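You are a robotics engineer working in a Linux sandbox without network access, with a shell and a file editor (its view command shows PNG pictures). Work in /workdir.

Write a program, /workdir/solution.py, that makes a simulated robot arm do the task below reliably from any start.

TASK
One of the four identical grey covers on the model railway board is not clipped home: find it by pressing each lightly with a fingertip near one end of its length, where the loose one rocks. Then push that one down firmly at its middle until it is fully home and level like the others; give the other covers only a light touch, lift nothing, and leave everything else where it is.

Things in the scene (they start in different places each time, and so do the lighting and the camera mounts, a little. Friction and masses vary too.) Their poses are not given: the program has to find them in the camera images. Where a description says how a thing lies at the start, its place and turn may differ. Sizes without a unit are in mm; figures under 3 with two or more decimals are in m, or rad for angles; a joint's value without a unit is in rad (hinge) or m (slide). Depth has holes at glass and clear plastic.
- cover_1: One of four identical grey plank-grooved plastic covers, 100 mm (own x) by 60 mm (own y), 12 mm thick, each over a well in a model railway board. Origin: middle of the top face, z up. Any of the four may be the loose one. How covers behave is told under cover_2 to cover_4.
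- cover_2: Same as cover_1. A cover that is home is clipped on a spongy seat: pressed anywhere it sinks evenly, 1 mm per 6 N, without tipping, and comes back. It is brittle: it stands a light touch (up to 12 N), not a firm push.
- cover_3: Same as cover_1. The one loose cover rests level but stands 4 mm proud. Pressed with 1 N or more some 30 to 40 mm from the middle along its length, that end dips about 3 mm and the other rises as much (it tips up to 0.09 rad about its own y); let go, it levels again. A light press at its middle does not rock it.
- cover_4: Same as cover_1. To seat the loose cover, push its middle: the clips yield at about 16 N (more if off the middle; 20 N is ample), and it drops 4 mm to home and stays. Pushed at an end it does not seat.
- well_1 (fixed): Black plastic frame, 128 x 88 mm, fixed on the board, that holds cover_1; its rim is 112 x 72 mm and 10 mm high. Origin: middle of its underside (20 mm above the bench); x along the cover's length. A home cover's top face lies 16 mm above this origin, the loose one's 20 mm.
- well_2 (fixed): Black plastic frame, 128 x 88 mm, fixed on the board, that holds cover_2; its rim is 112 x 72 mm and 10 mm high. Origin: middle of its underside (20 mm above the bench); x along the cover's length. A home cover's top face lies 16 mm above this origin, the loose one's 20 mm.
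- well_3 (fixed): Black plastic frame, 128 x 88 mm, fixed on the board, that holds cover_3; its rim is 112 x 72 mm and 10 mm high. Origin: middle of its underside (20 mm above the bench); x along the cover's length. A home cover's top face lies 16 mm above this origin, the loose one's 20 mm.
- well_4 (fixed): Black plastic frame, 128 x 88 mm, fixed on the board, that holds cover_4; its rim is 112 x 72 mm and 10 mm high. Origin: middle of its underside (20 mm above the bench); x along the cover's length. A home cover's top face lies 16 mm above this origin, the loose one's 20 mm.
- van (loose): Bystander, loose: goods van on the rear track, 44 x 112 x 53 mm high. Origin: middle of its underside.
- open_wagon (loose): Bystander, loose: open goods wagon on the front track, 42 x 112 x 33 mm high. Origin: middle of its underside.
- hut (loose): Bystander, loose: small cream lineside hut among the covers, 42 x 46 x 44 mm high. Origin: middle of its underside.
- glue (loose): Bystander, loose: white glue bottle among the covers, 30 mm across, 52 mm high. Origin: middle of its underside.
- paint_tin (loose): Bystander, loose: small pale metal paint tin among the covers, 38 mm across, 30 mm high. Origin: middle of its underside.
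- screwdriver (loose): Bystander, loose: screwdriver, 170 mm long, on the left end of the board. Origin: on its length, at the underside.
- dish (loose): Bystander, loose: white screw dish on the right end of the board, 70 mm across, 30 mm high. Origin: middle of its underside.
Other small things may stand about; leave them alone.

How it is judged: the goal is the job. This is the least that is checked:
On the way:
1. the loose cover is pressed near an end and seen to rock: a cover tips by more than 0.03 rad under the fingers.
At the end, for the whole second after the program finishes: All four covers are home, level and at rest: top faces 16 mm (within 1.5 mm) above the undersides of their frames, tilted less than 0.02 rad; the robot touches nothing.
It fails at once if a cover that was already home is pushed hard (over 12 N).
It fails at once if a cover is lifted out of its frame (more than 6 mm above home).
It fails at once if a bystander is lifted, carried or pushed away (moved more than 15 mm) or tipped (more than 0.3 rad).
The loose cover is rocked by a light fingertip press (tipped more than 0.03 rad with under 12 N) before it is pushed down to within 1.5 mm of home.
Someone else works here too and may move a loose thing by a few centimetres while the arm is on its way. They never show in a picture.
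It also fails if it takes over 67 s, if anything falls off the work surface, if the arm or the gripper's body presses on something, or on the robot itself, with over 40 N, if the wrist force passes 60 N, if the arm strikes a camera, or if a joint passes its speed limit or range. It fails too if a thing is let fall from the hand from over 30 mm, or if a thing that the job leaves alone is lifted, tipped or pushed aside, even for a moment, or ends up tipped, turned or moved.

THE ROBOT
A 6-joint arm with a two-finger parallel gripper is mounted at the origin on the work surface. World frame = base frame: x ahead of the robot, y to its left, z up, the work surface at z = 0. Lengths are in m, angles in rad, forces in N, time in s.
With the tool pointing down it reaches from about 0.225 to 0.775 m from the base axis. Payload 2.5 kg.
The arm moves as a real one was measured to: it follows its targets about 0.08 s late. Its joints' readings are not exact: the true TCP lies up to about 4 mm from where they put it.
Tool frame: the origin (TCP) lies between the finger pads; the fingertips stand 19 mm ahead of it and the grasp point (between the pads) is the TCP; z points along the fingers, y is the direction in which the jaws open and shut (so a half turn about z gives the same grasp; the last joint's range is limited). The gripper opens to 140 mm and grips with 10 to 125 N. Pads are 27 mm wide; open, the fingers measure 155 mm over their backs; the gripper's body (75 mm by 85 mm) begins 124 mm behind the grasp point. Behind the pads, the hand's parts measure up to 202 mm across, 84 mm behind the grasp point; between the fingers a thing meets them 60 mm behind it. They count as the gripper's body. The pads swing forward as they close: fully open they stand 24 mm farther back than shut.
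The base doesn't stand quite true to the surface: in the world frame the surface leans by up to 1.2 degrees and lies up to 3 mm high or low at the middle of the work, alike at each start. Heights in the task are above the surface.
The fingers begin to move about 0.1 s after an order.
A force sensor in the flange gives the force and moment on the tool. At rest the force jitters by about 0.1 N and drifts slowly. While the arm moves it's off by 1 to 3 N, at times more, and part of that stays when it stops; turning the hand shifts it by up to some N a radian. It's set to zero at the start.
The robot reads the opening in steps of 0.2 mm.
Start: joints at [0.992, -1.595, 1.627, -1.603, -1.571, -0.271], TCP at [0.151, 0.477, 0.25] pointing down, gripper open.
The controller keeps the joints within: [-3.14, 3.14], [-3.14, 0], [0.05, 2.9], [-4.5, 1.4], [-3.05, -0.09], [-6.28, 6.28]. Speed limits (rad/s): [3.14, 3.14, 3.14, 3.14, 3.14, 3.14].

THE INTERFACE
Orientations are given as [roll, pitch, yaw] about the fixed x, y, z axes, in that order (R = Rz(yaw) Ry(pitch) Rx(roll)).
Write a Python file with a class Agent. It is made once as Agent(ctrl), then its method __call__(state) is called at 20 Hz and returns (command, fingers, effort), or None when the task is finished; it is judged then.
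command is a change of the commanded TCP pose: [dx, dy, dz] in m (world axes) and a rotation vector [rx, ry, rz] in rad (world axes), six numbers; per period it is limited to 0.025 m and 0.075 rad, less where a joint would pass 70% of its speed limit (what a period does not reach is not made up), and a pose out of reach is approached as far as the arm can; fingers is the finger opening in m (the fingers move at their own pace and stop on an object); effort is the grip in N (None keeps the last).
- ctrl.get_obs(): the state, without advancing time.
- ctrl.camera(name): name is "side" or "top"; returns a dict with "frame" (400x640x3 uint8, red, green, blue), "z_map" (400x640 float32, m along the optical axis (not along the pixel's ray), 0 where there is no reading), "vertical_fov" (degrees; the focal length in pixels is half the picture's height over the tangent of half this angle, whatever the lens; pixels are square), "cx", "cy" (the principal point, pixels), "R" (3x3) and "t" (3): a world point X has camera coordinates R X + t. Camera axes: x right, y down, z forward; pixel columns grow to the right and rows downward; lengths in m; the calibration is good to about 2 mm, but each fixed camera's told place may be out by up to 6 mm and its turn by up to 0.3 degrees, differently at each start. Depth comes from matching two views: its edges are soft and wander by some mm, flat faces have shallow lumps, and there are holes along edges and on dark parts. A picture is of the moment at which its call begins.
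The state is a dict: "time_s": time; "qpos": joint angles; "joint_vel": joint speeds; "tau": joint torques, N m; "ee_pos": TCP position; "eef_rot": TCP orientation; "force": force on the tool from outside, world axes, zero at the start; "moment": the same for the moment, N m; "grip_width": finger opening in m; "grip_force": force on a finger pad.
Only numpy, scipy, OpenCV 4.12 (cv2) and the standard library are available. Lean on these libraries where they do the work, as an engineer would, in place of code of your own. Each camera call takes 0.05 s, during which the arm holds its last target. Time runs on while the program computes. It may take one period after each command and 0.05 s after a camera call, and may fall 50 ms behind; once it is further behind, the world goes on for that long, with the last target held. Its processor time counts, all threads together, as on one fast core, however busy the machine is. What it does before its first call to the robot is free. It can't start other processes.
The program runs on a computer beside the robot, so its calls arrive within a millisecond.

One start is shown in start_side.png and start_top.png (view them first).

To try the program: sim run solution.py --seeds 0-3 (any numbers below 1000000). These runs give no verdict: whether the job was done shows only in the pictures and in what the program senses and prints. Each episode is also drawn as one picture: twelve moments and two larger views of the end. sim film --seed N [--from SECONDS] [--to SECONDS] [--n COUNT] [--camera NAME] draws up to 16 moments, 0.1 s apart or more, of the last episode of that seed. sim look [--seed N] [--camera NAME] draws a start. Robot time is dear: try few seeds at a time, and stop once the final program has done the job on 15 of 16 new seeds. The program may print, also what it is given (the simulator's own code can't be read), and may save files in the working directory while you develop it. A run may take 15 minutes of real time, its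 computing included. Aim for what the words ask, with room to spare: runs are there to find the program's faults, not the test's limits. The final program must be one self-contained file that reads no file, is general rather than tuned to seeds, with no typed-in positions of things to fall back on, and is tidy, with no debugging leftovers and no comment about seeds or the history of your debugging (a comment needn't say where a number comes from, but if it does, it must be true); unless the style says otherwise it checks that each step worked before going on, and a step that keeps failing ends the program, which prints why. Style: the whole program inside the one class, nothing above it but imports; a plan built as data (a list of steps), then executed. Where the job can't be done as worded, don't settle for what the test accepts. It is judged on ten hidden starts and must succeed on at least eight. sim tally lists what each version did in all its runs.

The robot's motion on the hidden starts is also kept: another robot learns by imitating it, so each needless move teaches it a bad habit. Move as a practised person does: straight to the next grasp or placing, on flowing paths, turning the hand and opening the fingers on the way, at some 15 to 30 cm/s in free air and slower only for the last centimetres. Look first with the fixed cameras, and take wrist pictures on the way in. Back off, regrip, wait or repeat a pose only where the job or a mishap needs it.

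View /workdir/start_side.png

View /workdir/start_top.png

```bash
cd /workdir; ls -la; sim --help; sim run --help; sim look --help; nproc
```

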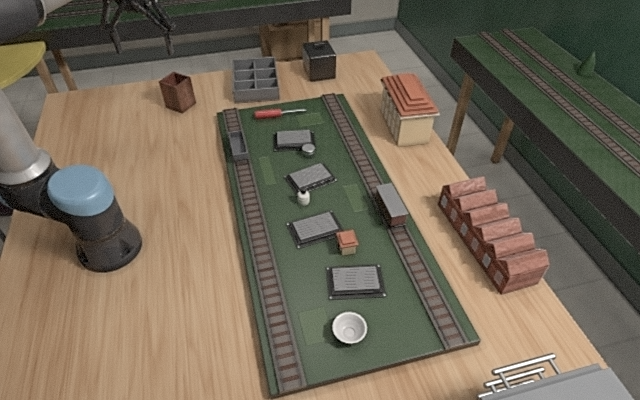

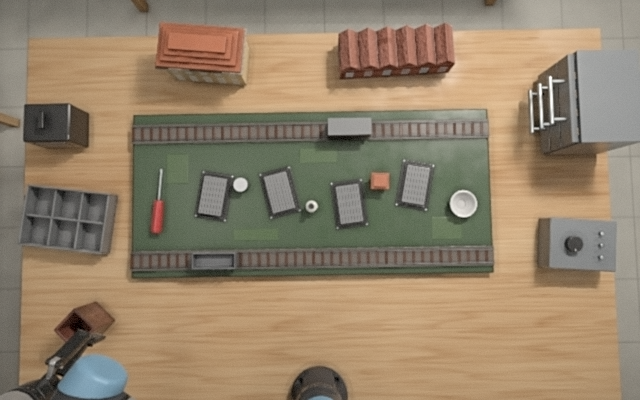

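```text
total 768
drwxr-xr-x  3 agent agent   4096 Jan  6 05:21 .
drwxr-xr-x 23 root  root    4096 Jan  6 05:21 ..
drwxr-xr-x  2 agent agent   4096 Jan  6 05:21 pics
-rw-r--r--  1 agent agent 420192 Jan  1  1970 start_side.png
-rw-r--r--  1 agent agent 352105 Jan  1  1970 start_top.png
usage: sim [-h] {run,look,film,tally} ...

positional arguments:
  {run,look,film,tally}

options:
  -h, --help            show this help message and exit
usage: sim run [-h] [--seeds SEEDS] [--film] program

positional arguments:
  program

options:
  -h, --help     show this help message and exit
  --seeds SEEDS
  --film
usage: sim look [-h] [--seed SEED] [--camera CAMERA]

options:
  -h, --help       show this help message and exit
  --seed SEED
  --camera CAMERA
4
```

```bash
cd /workdir; mkdir -p data; cat > grab.py <<'E'
import numpy as np, pickle, glob
class Agent:
    def __init__(s, ctrl): s.c=ctrl
    def __call__(s, st):
        d={n:s.c.camera(n) for n in ("top","side")}
        d['top2']=s.c.camera('top'); d['st']=st
        k=len(glob.glob('data/g*.pkl'))
        import os,time
        pickle.dump(d,open('data/g%d.pkl'%(int(abs(d['top']['t'][0])*1e7)%100000),'wb'))
        print(st, {n:{k:v for k,v in d[n].items() if k not in('frame','z_map')} for n in ('top','side')})
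        return None
E
sim run grab.py --seeds 0-5; ls data pics; sim tally
```

```text
seed 0: ran (1.45 s)
  peaks (forces smoothed over 0.04 s; joint_speed as a share of its limit): {'wrist_N': 0.02, 'joint_speed': 0.0}
  printed:
    {'time_s': 0.0, 'qpos': array([ 0.991692, -1.5945  ,  1.6272  , -1.6035  , -1.5708  , -0.271308]), 'joint_vel': array([ 0.00110057, -0.000643  , -0.00221732, -0.00101062, -0.00181209,
           -0.00022114]), 'tau': array([-1.70983476e-01, -2.24137000e+01, -2.37144417e+01, -2.70701772e+00,
           -1.00386430e-02,  2.12192464e-02]), 'ee_pos': array([0.15148154, 0.47650997, 0.25019886]), 'eef_rot': array([ 3.14158813e+00, -2.55445470e-06,  1.26300000e+00]), 'force': array([0., 0., 0.]), 'moment': array([-4.76335004e-05, -6.70218568e-04,  4.05422182e-04]), 'grip_force': 0.0, 'grip_width': 0.14007} {'top': {'vertical_fov': 48.287303478332994, 'cx': 322.5603609846294, 'cy': 199.4015228480348, 'R': array([[-0.00733332, -0.99997164,  0.00171447],
           [-0.99662394,  0.00716855, -0.0817884 ],
           [ 0.08177379, -0.00230846, -0.99664824]]), 't': array([-0.03130786,  0.52546918,  1.16618233])}, 'side': {'vertical_fov': 47.75316809136463, 'cx': 313.8801619521735, 'cy': 201.26859419241313, 'R': array([[ 0.9735368 , -0.22852229, -0.00191163],
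           [-0.16154876, -0.68225548, -0.7130424 ],
           [ 0.16164186,  0.69448184, -0.70111831]]), 't': array([-0.51610267,  0.10937966,  1.12394662])}}
seed 1: ran (1.45 s)
  peaks (forces smoothed over 0.04 s; joint_speed as a share of its limit): {'wrist_N': 0.02, 'joint_speed': 0.0}
  printed:
    {'time_s': 0.0, 'qpos': array([ 0.991704, -1.5945  ,  1.6272  , -1.6035  , -1.5708  , -0.271296]), 'joint_vel': array([-0.00041232,  0.00042349, -0.00189464, -0.00019114,  0.00239782,
            0.00168778]), 'tau': array([ -0.15948363, -22.4832395 , -23.68819501,  -2.69914229,
             0.04856204,   0.04939074]), 'ee_pos': array([0.15147582, 0.47651178, 0.25019886]), 'eef_rot': array([ 3.14158813e+00, -2.55450898e-06,  1.26300000e+00]), 'force': array([0., 0., 0.]), 'moment': array([0.00776821, 0.00517851, 0.00292715]), 'grip_force': 0.0, 'grip_width': 0.14007} {'top': {'vertical_fov': 48.287303478332994, 'cx': 322.5603609846294, 'cy': 199.4015228480348, 'R': array([[-0.02012663, -0.99979301, -0.00297503],
           [-0.99561241,  0.02031427, -0.09134146],
           [ 0.09138299,  0.00112359, -0.99581519]]), 't': array([-0.00989697,  0.52142928,  1.18385685])}, 'side': {'vertical_fov': 47.75316809136463, 'cx': 313.8801619521735, 'cy': 201.26859419241313, 'R': array([[ 0.96723131, -0.25240276, -0.02750358],
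           [-0.1979583 , -0.68186203, -0.70418512],
           [ 0.15898462,  0.68655446, -0.70948352]]), 't': array([-0.50718104,  0.13422613,  1.12600422])}}
seed 2: ran (1.45 s)
  peaks (forces smoothed over 0.04 s; joint_speed as a share of its limit): {'wrist_N': 0.02, 'joint_speed': 0.0}
  printed:
    {'time_s': 0.0, 'qpos': array([ 0.991704, -1.5945  ,  1.6272  , -1.6035  , -1.5708  , -0.271296]), 'joint_vel': array([-0.00068514, -0.00094245,  0.00136481,  0.00068926,  0.00133774,
           -0.00182982]), 'tau': array([-1.70792969e-01, -2.25299847e+01, -2.37165141e+01, -2.70807490e+00,
           -5.22674115e-03, -3.81926318e-02]), 'ee_pos': array([0.15147582, 0.47651178, 0.25019886]), 'eef_rot': array([ 3.14158813e+00, -2.55450898e-06,  1.26300000e+00]), 'force': array([0., 0., 0.]), 'moment': array([-0.00011925,  0.00112855,  0.00085103]), 'grip_force': 0.0, 'grip_width': 0.14007} {'top': {'vertical_fov': 48.287303478332994, 'cx': 322.5603609846294, 'cy': 199.4015228480348, 'R': array([[ 0.01476596, -0.99956402,  0.02556829],
           [-0.99610915, -0.01692721, -0.08648715],
           [ 0.08688224, -0.02419175, -0.99592481]]), 't': array([-0.04259002,  0.5270312 ,  1.1899086 ])}, 'side': {'vertical_fov': 47.75316809136463, 'cx': 313.8801619521735, 'cy': 201.26859419241313, 'R': array([[ 0.96857334, -0.24871017,  0.00299056],
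           [-0.17825131, -0.70246451, -0.68903562],
           [ 0.17347093,  0.66684846, -0.7247213 ]]), 't': array([-0.52710489,  0.11469311,  1.13234461])}}
seed 3: ran (1.45 s)
  peaks (forces smoothed over 0.04 s; joint_speed as a share of its limit): {'wrist_N': 0.02, 'joint_speed': 0.0}
  printed:
    {'time_s': 0.0, 'qpos': array([ 0.991704, -1.5945  ,  1.6272  , -1.6035  , -1.570788, -0.271296]), 'joint_vel': array([-0.00104544,  0.00113092,  0.00021299,  0.00112476, -0.00042008,
           -0.00131606]), 'tau': array([-2.15177712e-01, -2.26085214e+01, -2.37284611e+01, -2.64857992e+00,
            1.97977722e-02, -7.59785649e-03]), 'ee_pos': array([0.15147256, 0.47651392, 0.25019886]), 'eef_rot': array([-3.14158562e+00, -5.77027209e-06,  1.26300000e+00]), 'force': array([0., 0., 0.]), 'moment': array([-0.00611548,  0.00095785,  0.00466199]), 'grip_force': 0.0, 'grip_width': 0.14007} {'top': {'vertical_fov': 48.287303478332994, 'cx': 322.5603609846294, 'cy': 199.4015228480348, 'R': array([[ 0.02332195, -0.99968571, -0.00919592],
           [-0.99812566, -0.02276299, -0.05680688],
           [ 0.0565797 ,  0.01050353, -0.99834283]]), 't': array([-0.02047301,  0.5039713 ,  1.20609188])}, 'side': {'vertical_fov': 47.75316809136463, 'cx': 313.8801619521735, 'cy': 201.26859419241313, 'R': array([[ 0.97001062, -0.24305887,  0.00133333],
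           [-0.17126081, -0.6873476 , -0.70584914],
           [ 0.17247936,  0.68445282, -0.70836093]]), 't': array([-0.50406141,  0.11575105,  1.10609111])}}
seed 4: ran (1.45 s)
  peaks (forces smoothed over 0.04 s; joint_speed as a share of its limit): {'wrist_N': 0.02, 'joint_speed': 0.0}
  printed:
    {'time_s': 0.0, 'qpos': array([ 0.991704, -1.5945  ,  1.6272  , -1.6035  , -1.5708  , -0.271296]), 'joint_vel': array([-0.00023255,  0.00055589, -0.00064871, -0.00107664, -0.00099765,
            0.00029927]), 'tau': array([ -0.18004129, -22.57113067, -23.72869866,  -2.68704502,
            -0.05265256,  -0.02901245]), 'ee_pos': array([0.15147582, 0.47651178, 0.25019886]), 'eef_rot': array([ 3.14158813e+00, -2.55450898e-06,  1.26300000e+00]), 'force': array([0., 0., 0.]), 'moment': array([ 0.00108484, -0.00202901,  0.00949477]), 'grip_force': 0.0, 'grip_width': 0.14007} {'top': {'vertical_fov': 48.287303478332994, 'cx': 322.5603609846294, 'cy': 199.4015228480348, 'R': array([[ 0.01190318, -0.99981303, -0.01523858],
           [-0.99544735, -0.01040719, -0.09474317],
           [ 0.09456687,  0.01629695, -0.99538511]]), 't': array([-0.02107588,  0.52612385,  1.18582378])}, 'side': {'vertical_fov': 47.75316809136463, 'cx': 313.8801619521735, 'cy': 201.26859419241313, 'R': array([[ 0.98332396, -0.18170862, -0.00748171],
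           [-0.13424951, -0.69751518, -0.70388184],
           [ 0.12268279,  0.69314829, -0.71027768]]), 't': array([-0.49330648,  0.09306776,  1.17143821])}}
seed 5: ran (1.45 s)
  peaks (forces smoothed over 0.04 s; joint_speed as a share of its limit): {'wrist_N': 0.02, 'joint_speed': 0.0}
  printed:
    {'time_s': 0.0, 'qpos': array([ 0.991704, -1.5945  ,  1.6272  , -1.6035  , -1.5708  , -0.271308]), 'joint_vel': array([ 0.00060104,  0.00234675, -0.00109303, -0.00205275,  0.00068638,
           -0.00025554]), 'tau': array([ -0.17479581, -22.66832446, -23.78181473,  -2.66260282,
            -0.06688567,   0.02469601]), 'ee_pos': array([0.15147582, 0.47651178, 0.25019886]), 'eef_rot': array([ 3.14158813e+00, -2.55445470e-06,  1.26301200e+00]), 'force': array([0., 0., 0.]), 'moment': array([-0.00913768, -0.00321382, -0.00077957]), 'grip_force': 0.0, 'grip_width': 0.14007} {'top': {'vertical_fov': 48.287303478332994, 'cx': 322.5603609846294, 'cy': 199.4015228480348, 'R': array([[-0.0160555 , -0.9997246 ,  0.01711559],
           [-0.99690888,  0.01468892, -0.07718115],
           [ 0.07690849, -0.01830186, -0.99687017]]), 't': array([-0.02405261,  0.51345622,  1.18114786])}, 'side': {'vertical_fov': 47.75316809136463, 'cx': 313.8801619521735, 'cy': 201.26859419241313, 'R': array([[ 0.96509898, -0.26061328, -0.02578134],
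           [-0.20042515, -0.67165352, -0.71324   ],
           [ 0.16856369,  0.69351443, -0.70044559]]), 't': array([-0.49899953,  0.14964396,  1.12950724])}}
6 run
data:
g10758.pkl
g13078.pkl
g25900.pkl
g40526.pkl
g4730.pkl
g98969.pkl

pics:
version 1, grab.py: 6 runs, on seeds 0-5; peak wrist force 0 N, highest fall 0 mm, largest shift of a thing to be left alone 0 mm
The program as it stands hasn't run.
```

```bash
cd /workdir; cat > viz.py <<'E'
import numpy as np,pickle,glob,cv2
def cloud(c):
    z=c['z_map'];f=200/np.tan(np.radians(c['vertical_fov'])/2)
    v,u=np.mgrid[:400,:640]
    P=np.stack([(u-c['cx'])/f*z,(v-c['cy'])/f*z,z],-1)
    return (P-c['t'])@c['R']
if __name__=='__main__':
  rows=[]
  for fn in sorted(glob.glob('data/g*.pkl')):
    d=pickle.load(open(fn,'rb'));c=d['top'];W=cloud(c)
    h=np.clip((W[...,2]-0.0)/0.08*255,0,255).astype(np.uint8);h=cv2.applyColorMap(h,cv2.COLORMAP_TURBO);h[c['z_map']==0]=0
    r=np.hstack([c['frame'][110:280,120:520,::-1],h[110:280,120:520]])
    rows.append(cv2.resize(r,None,fx=2.4,fy=2.4,interpolation=cv2.INTER_CUBIC))
  cv2.imwrite('a.png',np.vstack(rows[:3]));cv2.imwrite('b.png',np.vstack(rows[3:]))
E
python3 viz.py
```

View /workdir/a.png

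View /workdir/b.png

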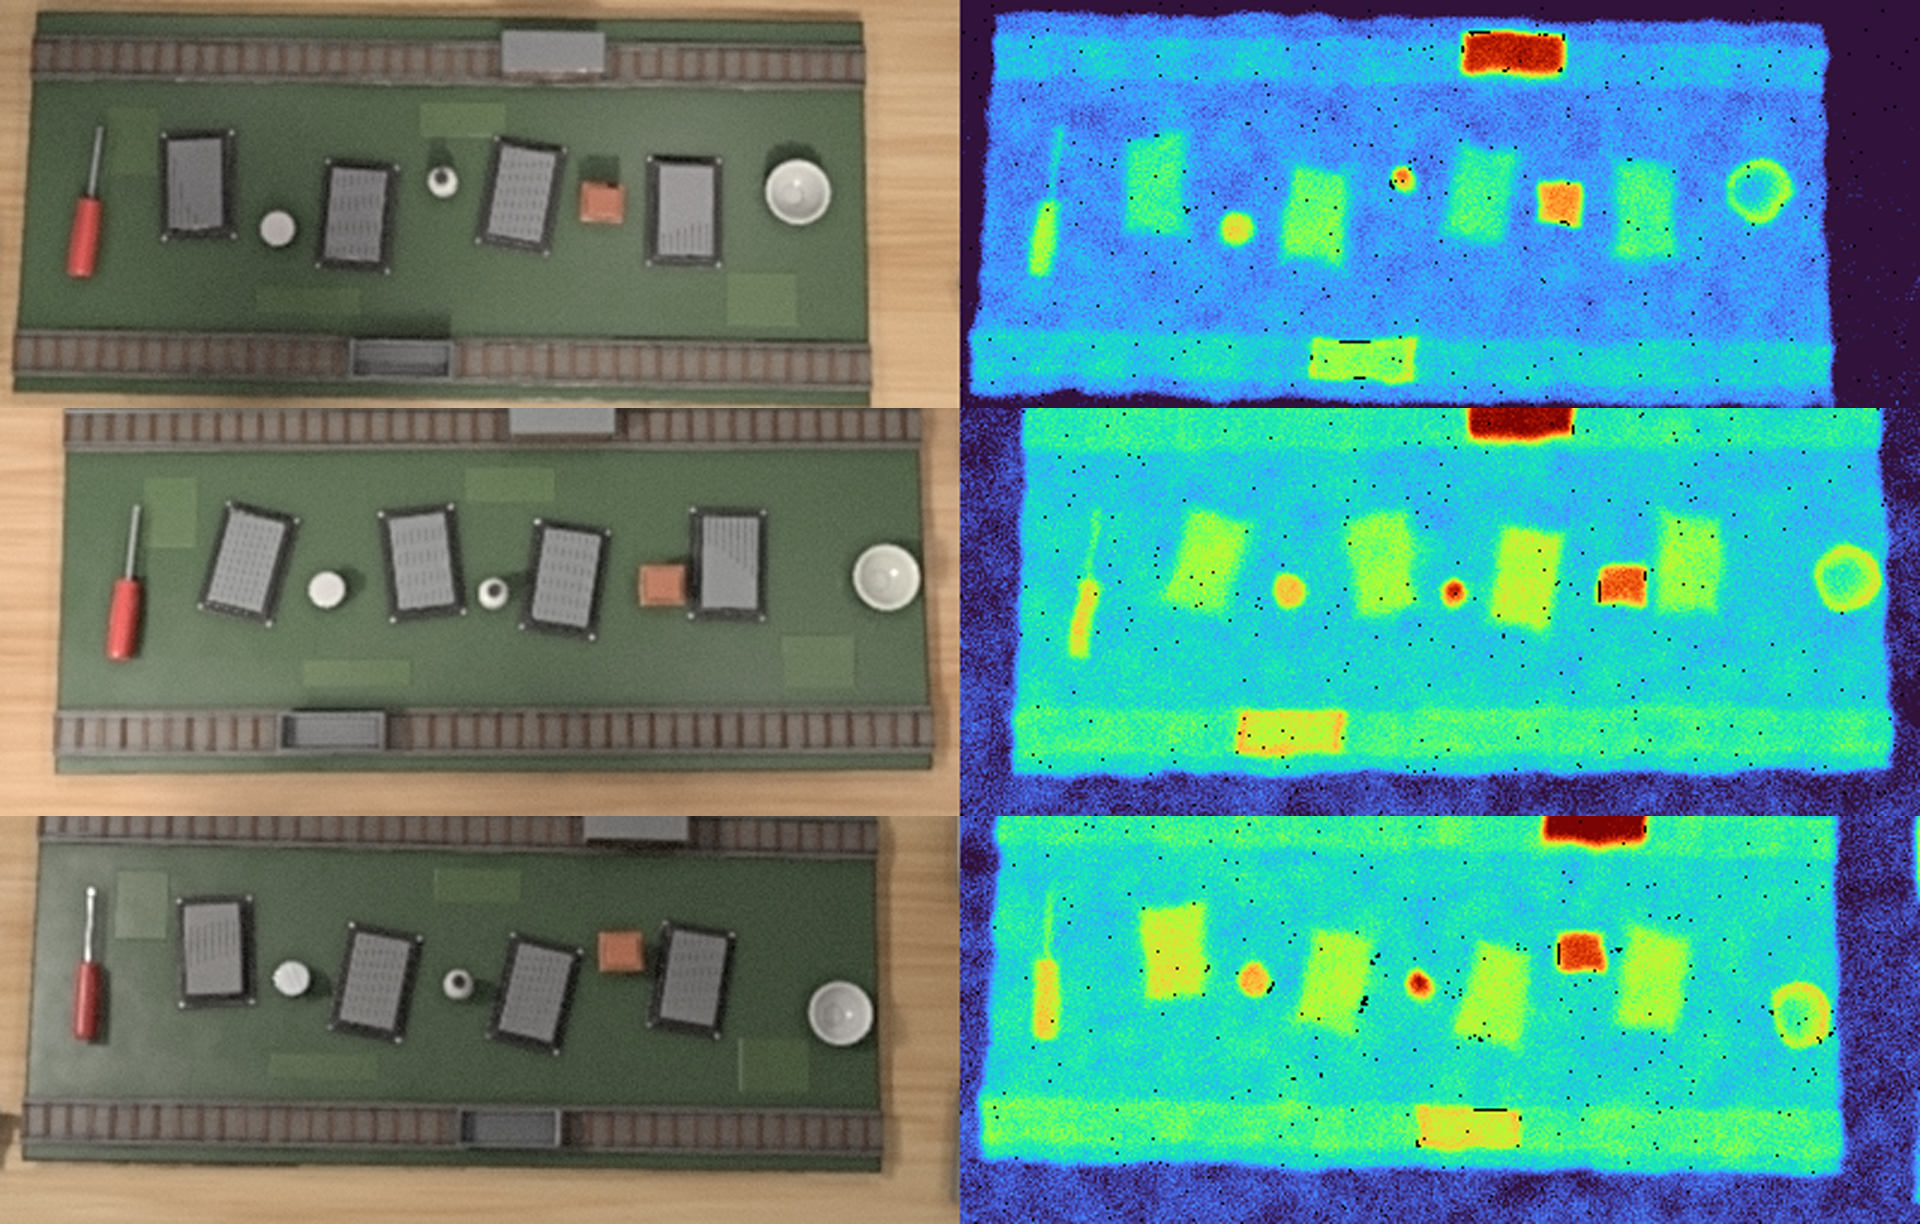

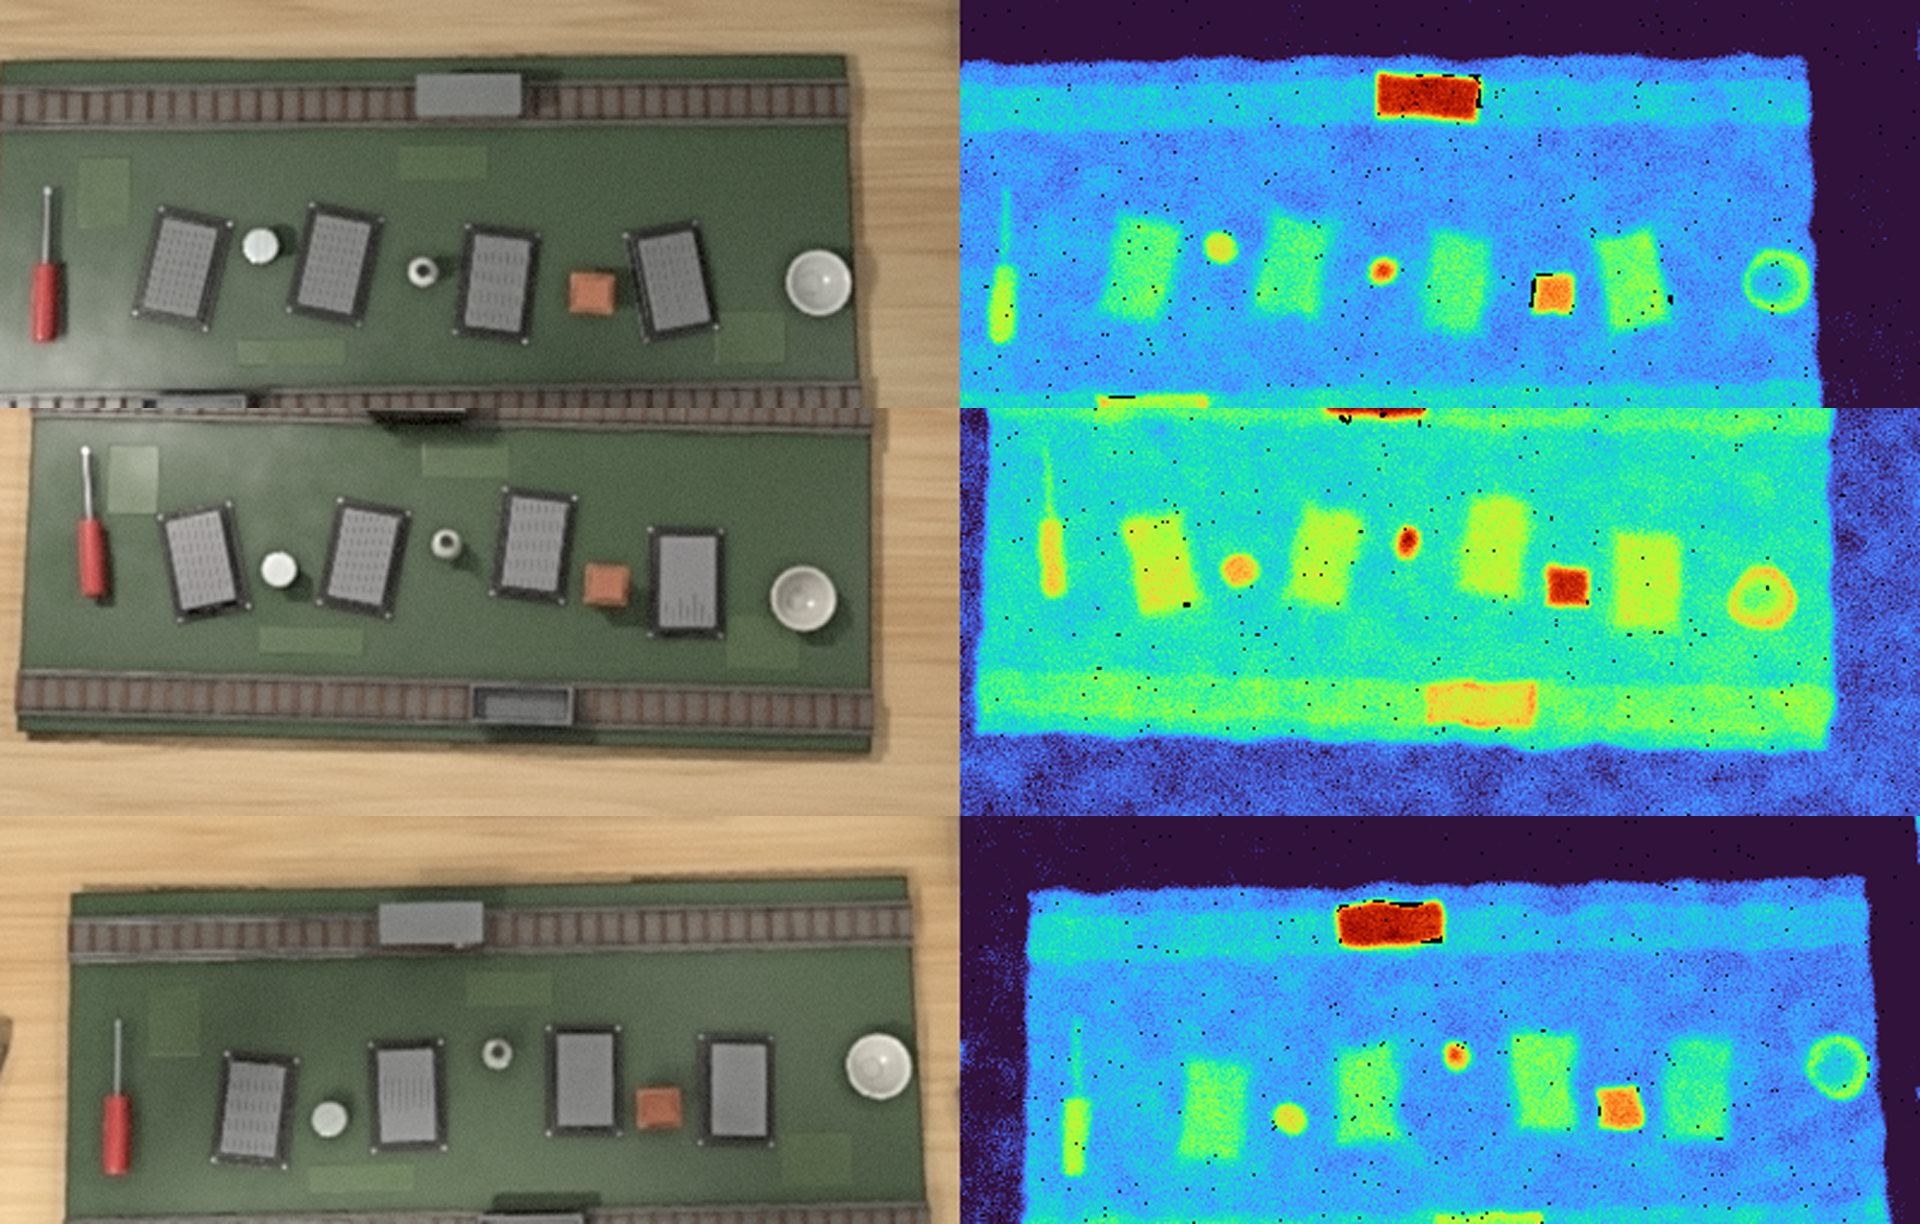

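```bash
cd /workdir; cat > per.py <<'E'
import numpy as np,pickle,glob,cv2,time
from viz import cloud
from scipy import optimize, ndimage
def plane(c):
    W=cloud(c);rgb=cv2.blur(c['frame'],(3,3)).astype(float)
    m=(rgb[...,1]>1.1*rgb[...,0])&(rgb[...,1]>1.1*rgb[...,2])&(c['z_map']>0)&(abs(W[...,2]-.02)<.04)&(np.hypot(W[...,0],W[...,1])<.8)
    P=W[m];A=np.c_[P[:,:2],np.ones(len(P))];k=np.ones(len(P),bool)
    for i in range(4):
        co=np.linalg.lstsq(A[k],P[k,2],rcond=None)[0];k=abs(A@co-P[:,2])<.005
    return W,co,P[k].mean(0)
def proj(c,X):
    f=200/np.tan(np.radians(c['vertical_fov'])/2);P=X@c['R'].T+c['t']
    return (P[...,0]/P[...,2]*f+c['cx']).astype(np.float32),(P[...,1]/P[...,2]*f+c['cy']).astype(np.float32)
rows=[]
for fn in sorted(glob.glob('data/g*.pkl')):
    d=pickle.load(open(fn,'rb'));r=[]
    print(fn,'same frame',np.abs(d['top']['z_map']-d['top2']['z_map']).mean())
    for n in('top','side'):
        c=d[n];W,co,m=plane(c);print(n,co.round(4),m.round(4))
        x,y=np.meshgrid(np.arange(.65,.35,-.001),np.arange(.4,-.4,-.001),indexing='ij')
        u,v=proj(c,np.stack([x,y,x*0+.036],-1))
        r.append(cv2.remap(c['frame'],u,v,cv2.INTER_CUBIC)[...,::-1])
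    rows.append(np.hstack(r))
cv2.imwrite('a.png',np.vstack(rows))
E
python3 per.py
```

View /workdir/a.png

```text
data/g10758.pkl same frame 0.035426345
top [-0.008   0.0003  0.0195] [0.5291 0.0392 0.0153]
side [-0.0102  0.002   0.0256] [ 0.5158 -0.0233  0.0203]
data/g13078.pkl same frame 0.03553862
top [-0.0084  0.002   0.028 ] [ 0.5783 -0.0333  0.0231]
side [-0.0127  0.003   0.0288] [ 0.6036 -0.2152  0.0205]
data/g25900.pkl same frame 0.03391212
top [-0.0025  0.0016  0.0269] [ 0.5855 -0.1088  0.0253]
side [-0.012   0.0189  0.0393] [ 0.6071 -0.3526  0.0253]
data/g40526.pkl same frame 0.035000436
top [-0.008   0.0011  0.0201] [ 0.5    -0.0223  0.0161]
side [0.0016 0.0016 0.022 ] [ 0.5764 -0.1682  0.0226]
data/g4730.pkl same frame 0.03281843
top [-0.0081 -0.0032  0.0313] [ 0.5701 -0.0221  0.0268]
side [-0.0073 -0.0043  0.0235] [0.4894 0.2495 0.0189]
data/g98969.pkl same frame 0.036244683
top [-0.0082  0.0054  0.0207] [ 0.481  -0.0218  0.0166]
side [-0.0104 -0.0007  0.0248] [ 0.4926 -0.1619  0.0197]
```

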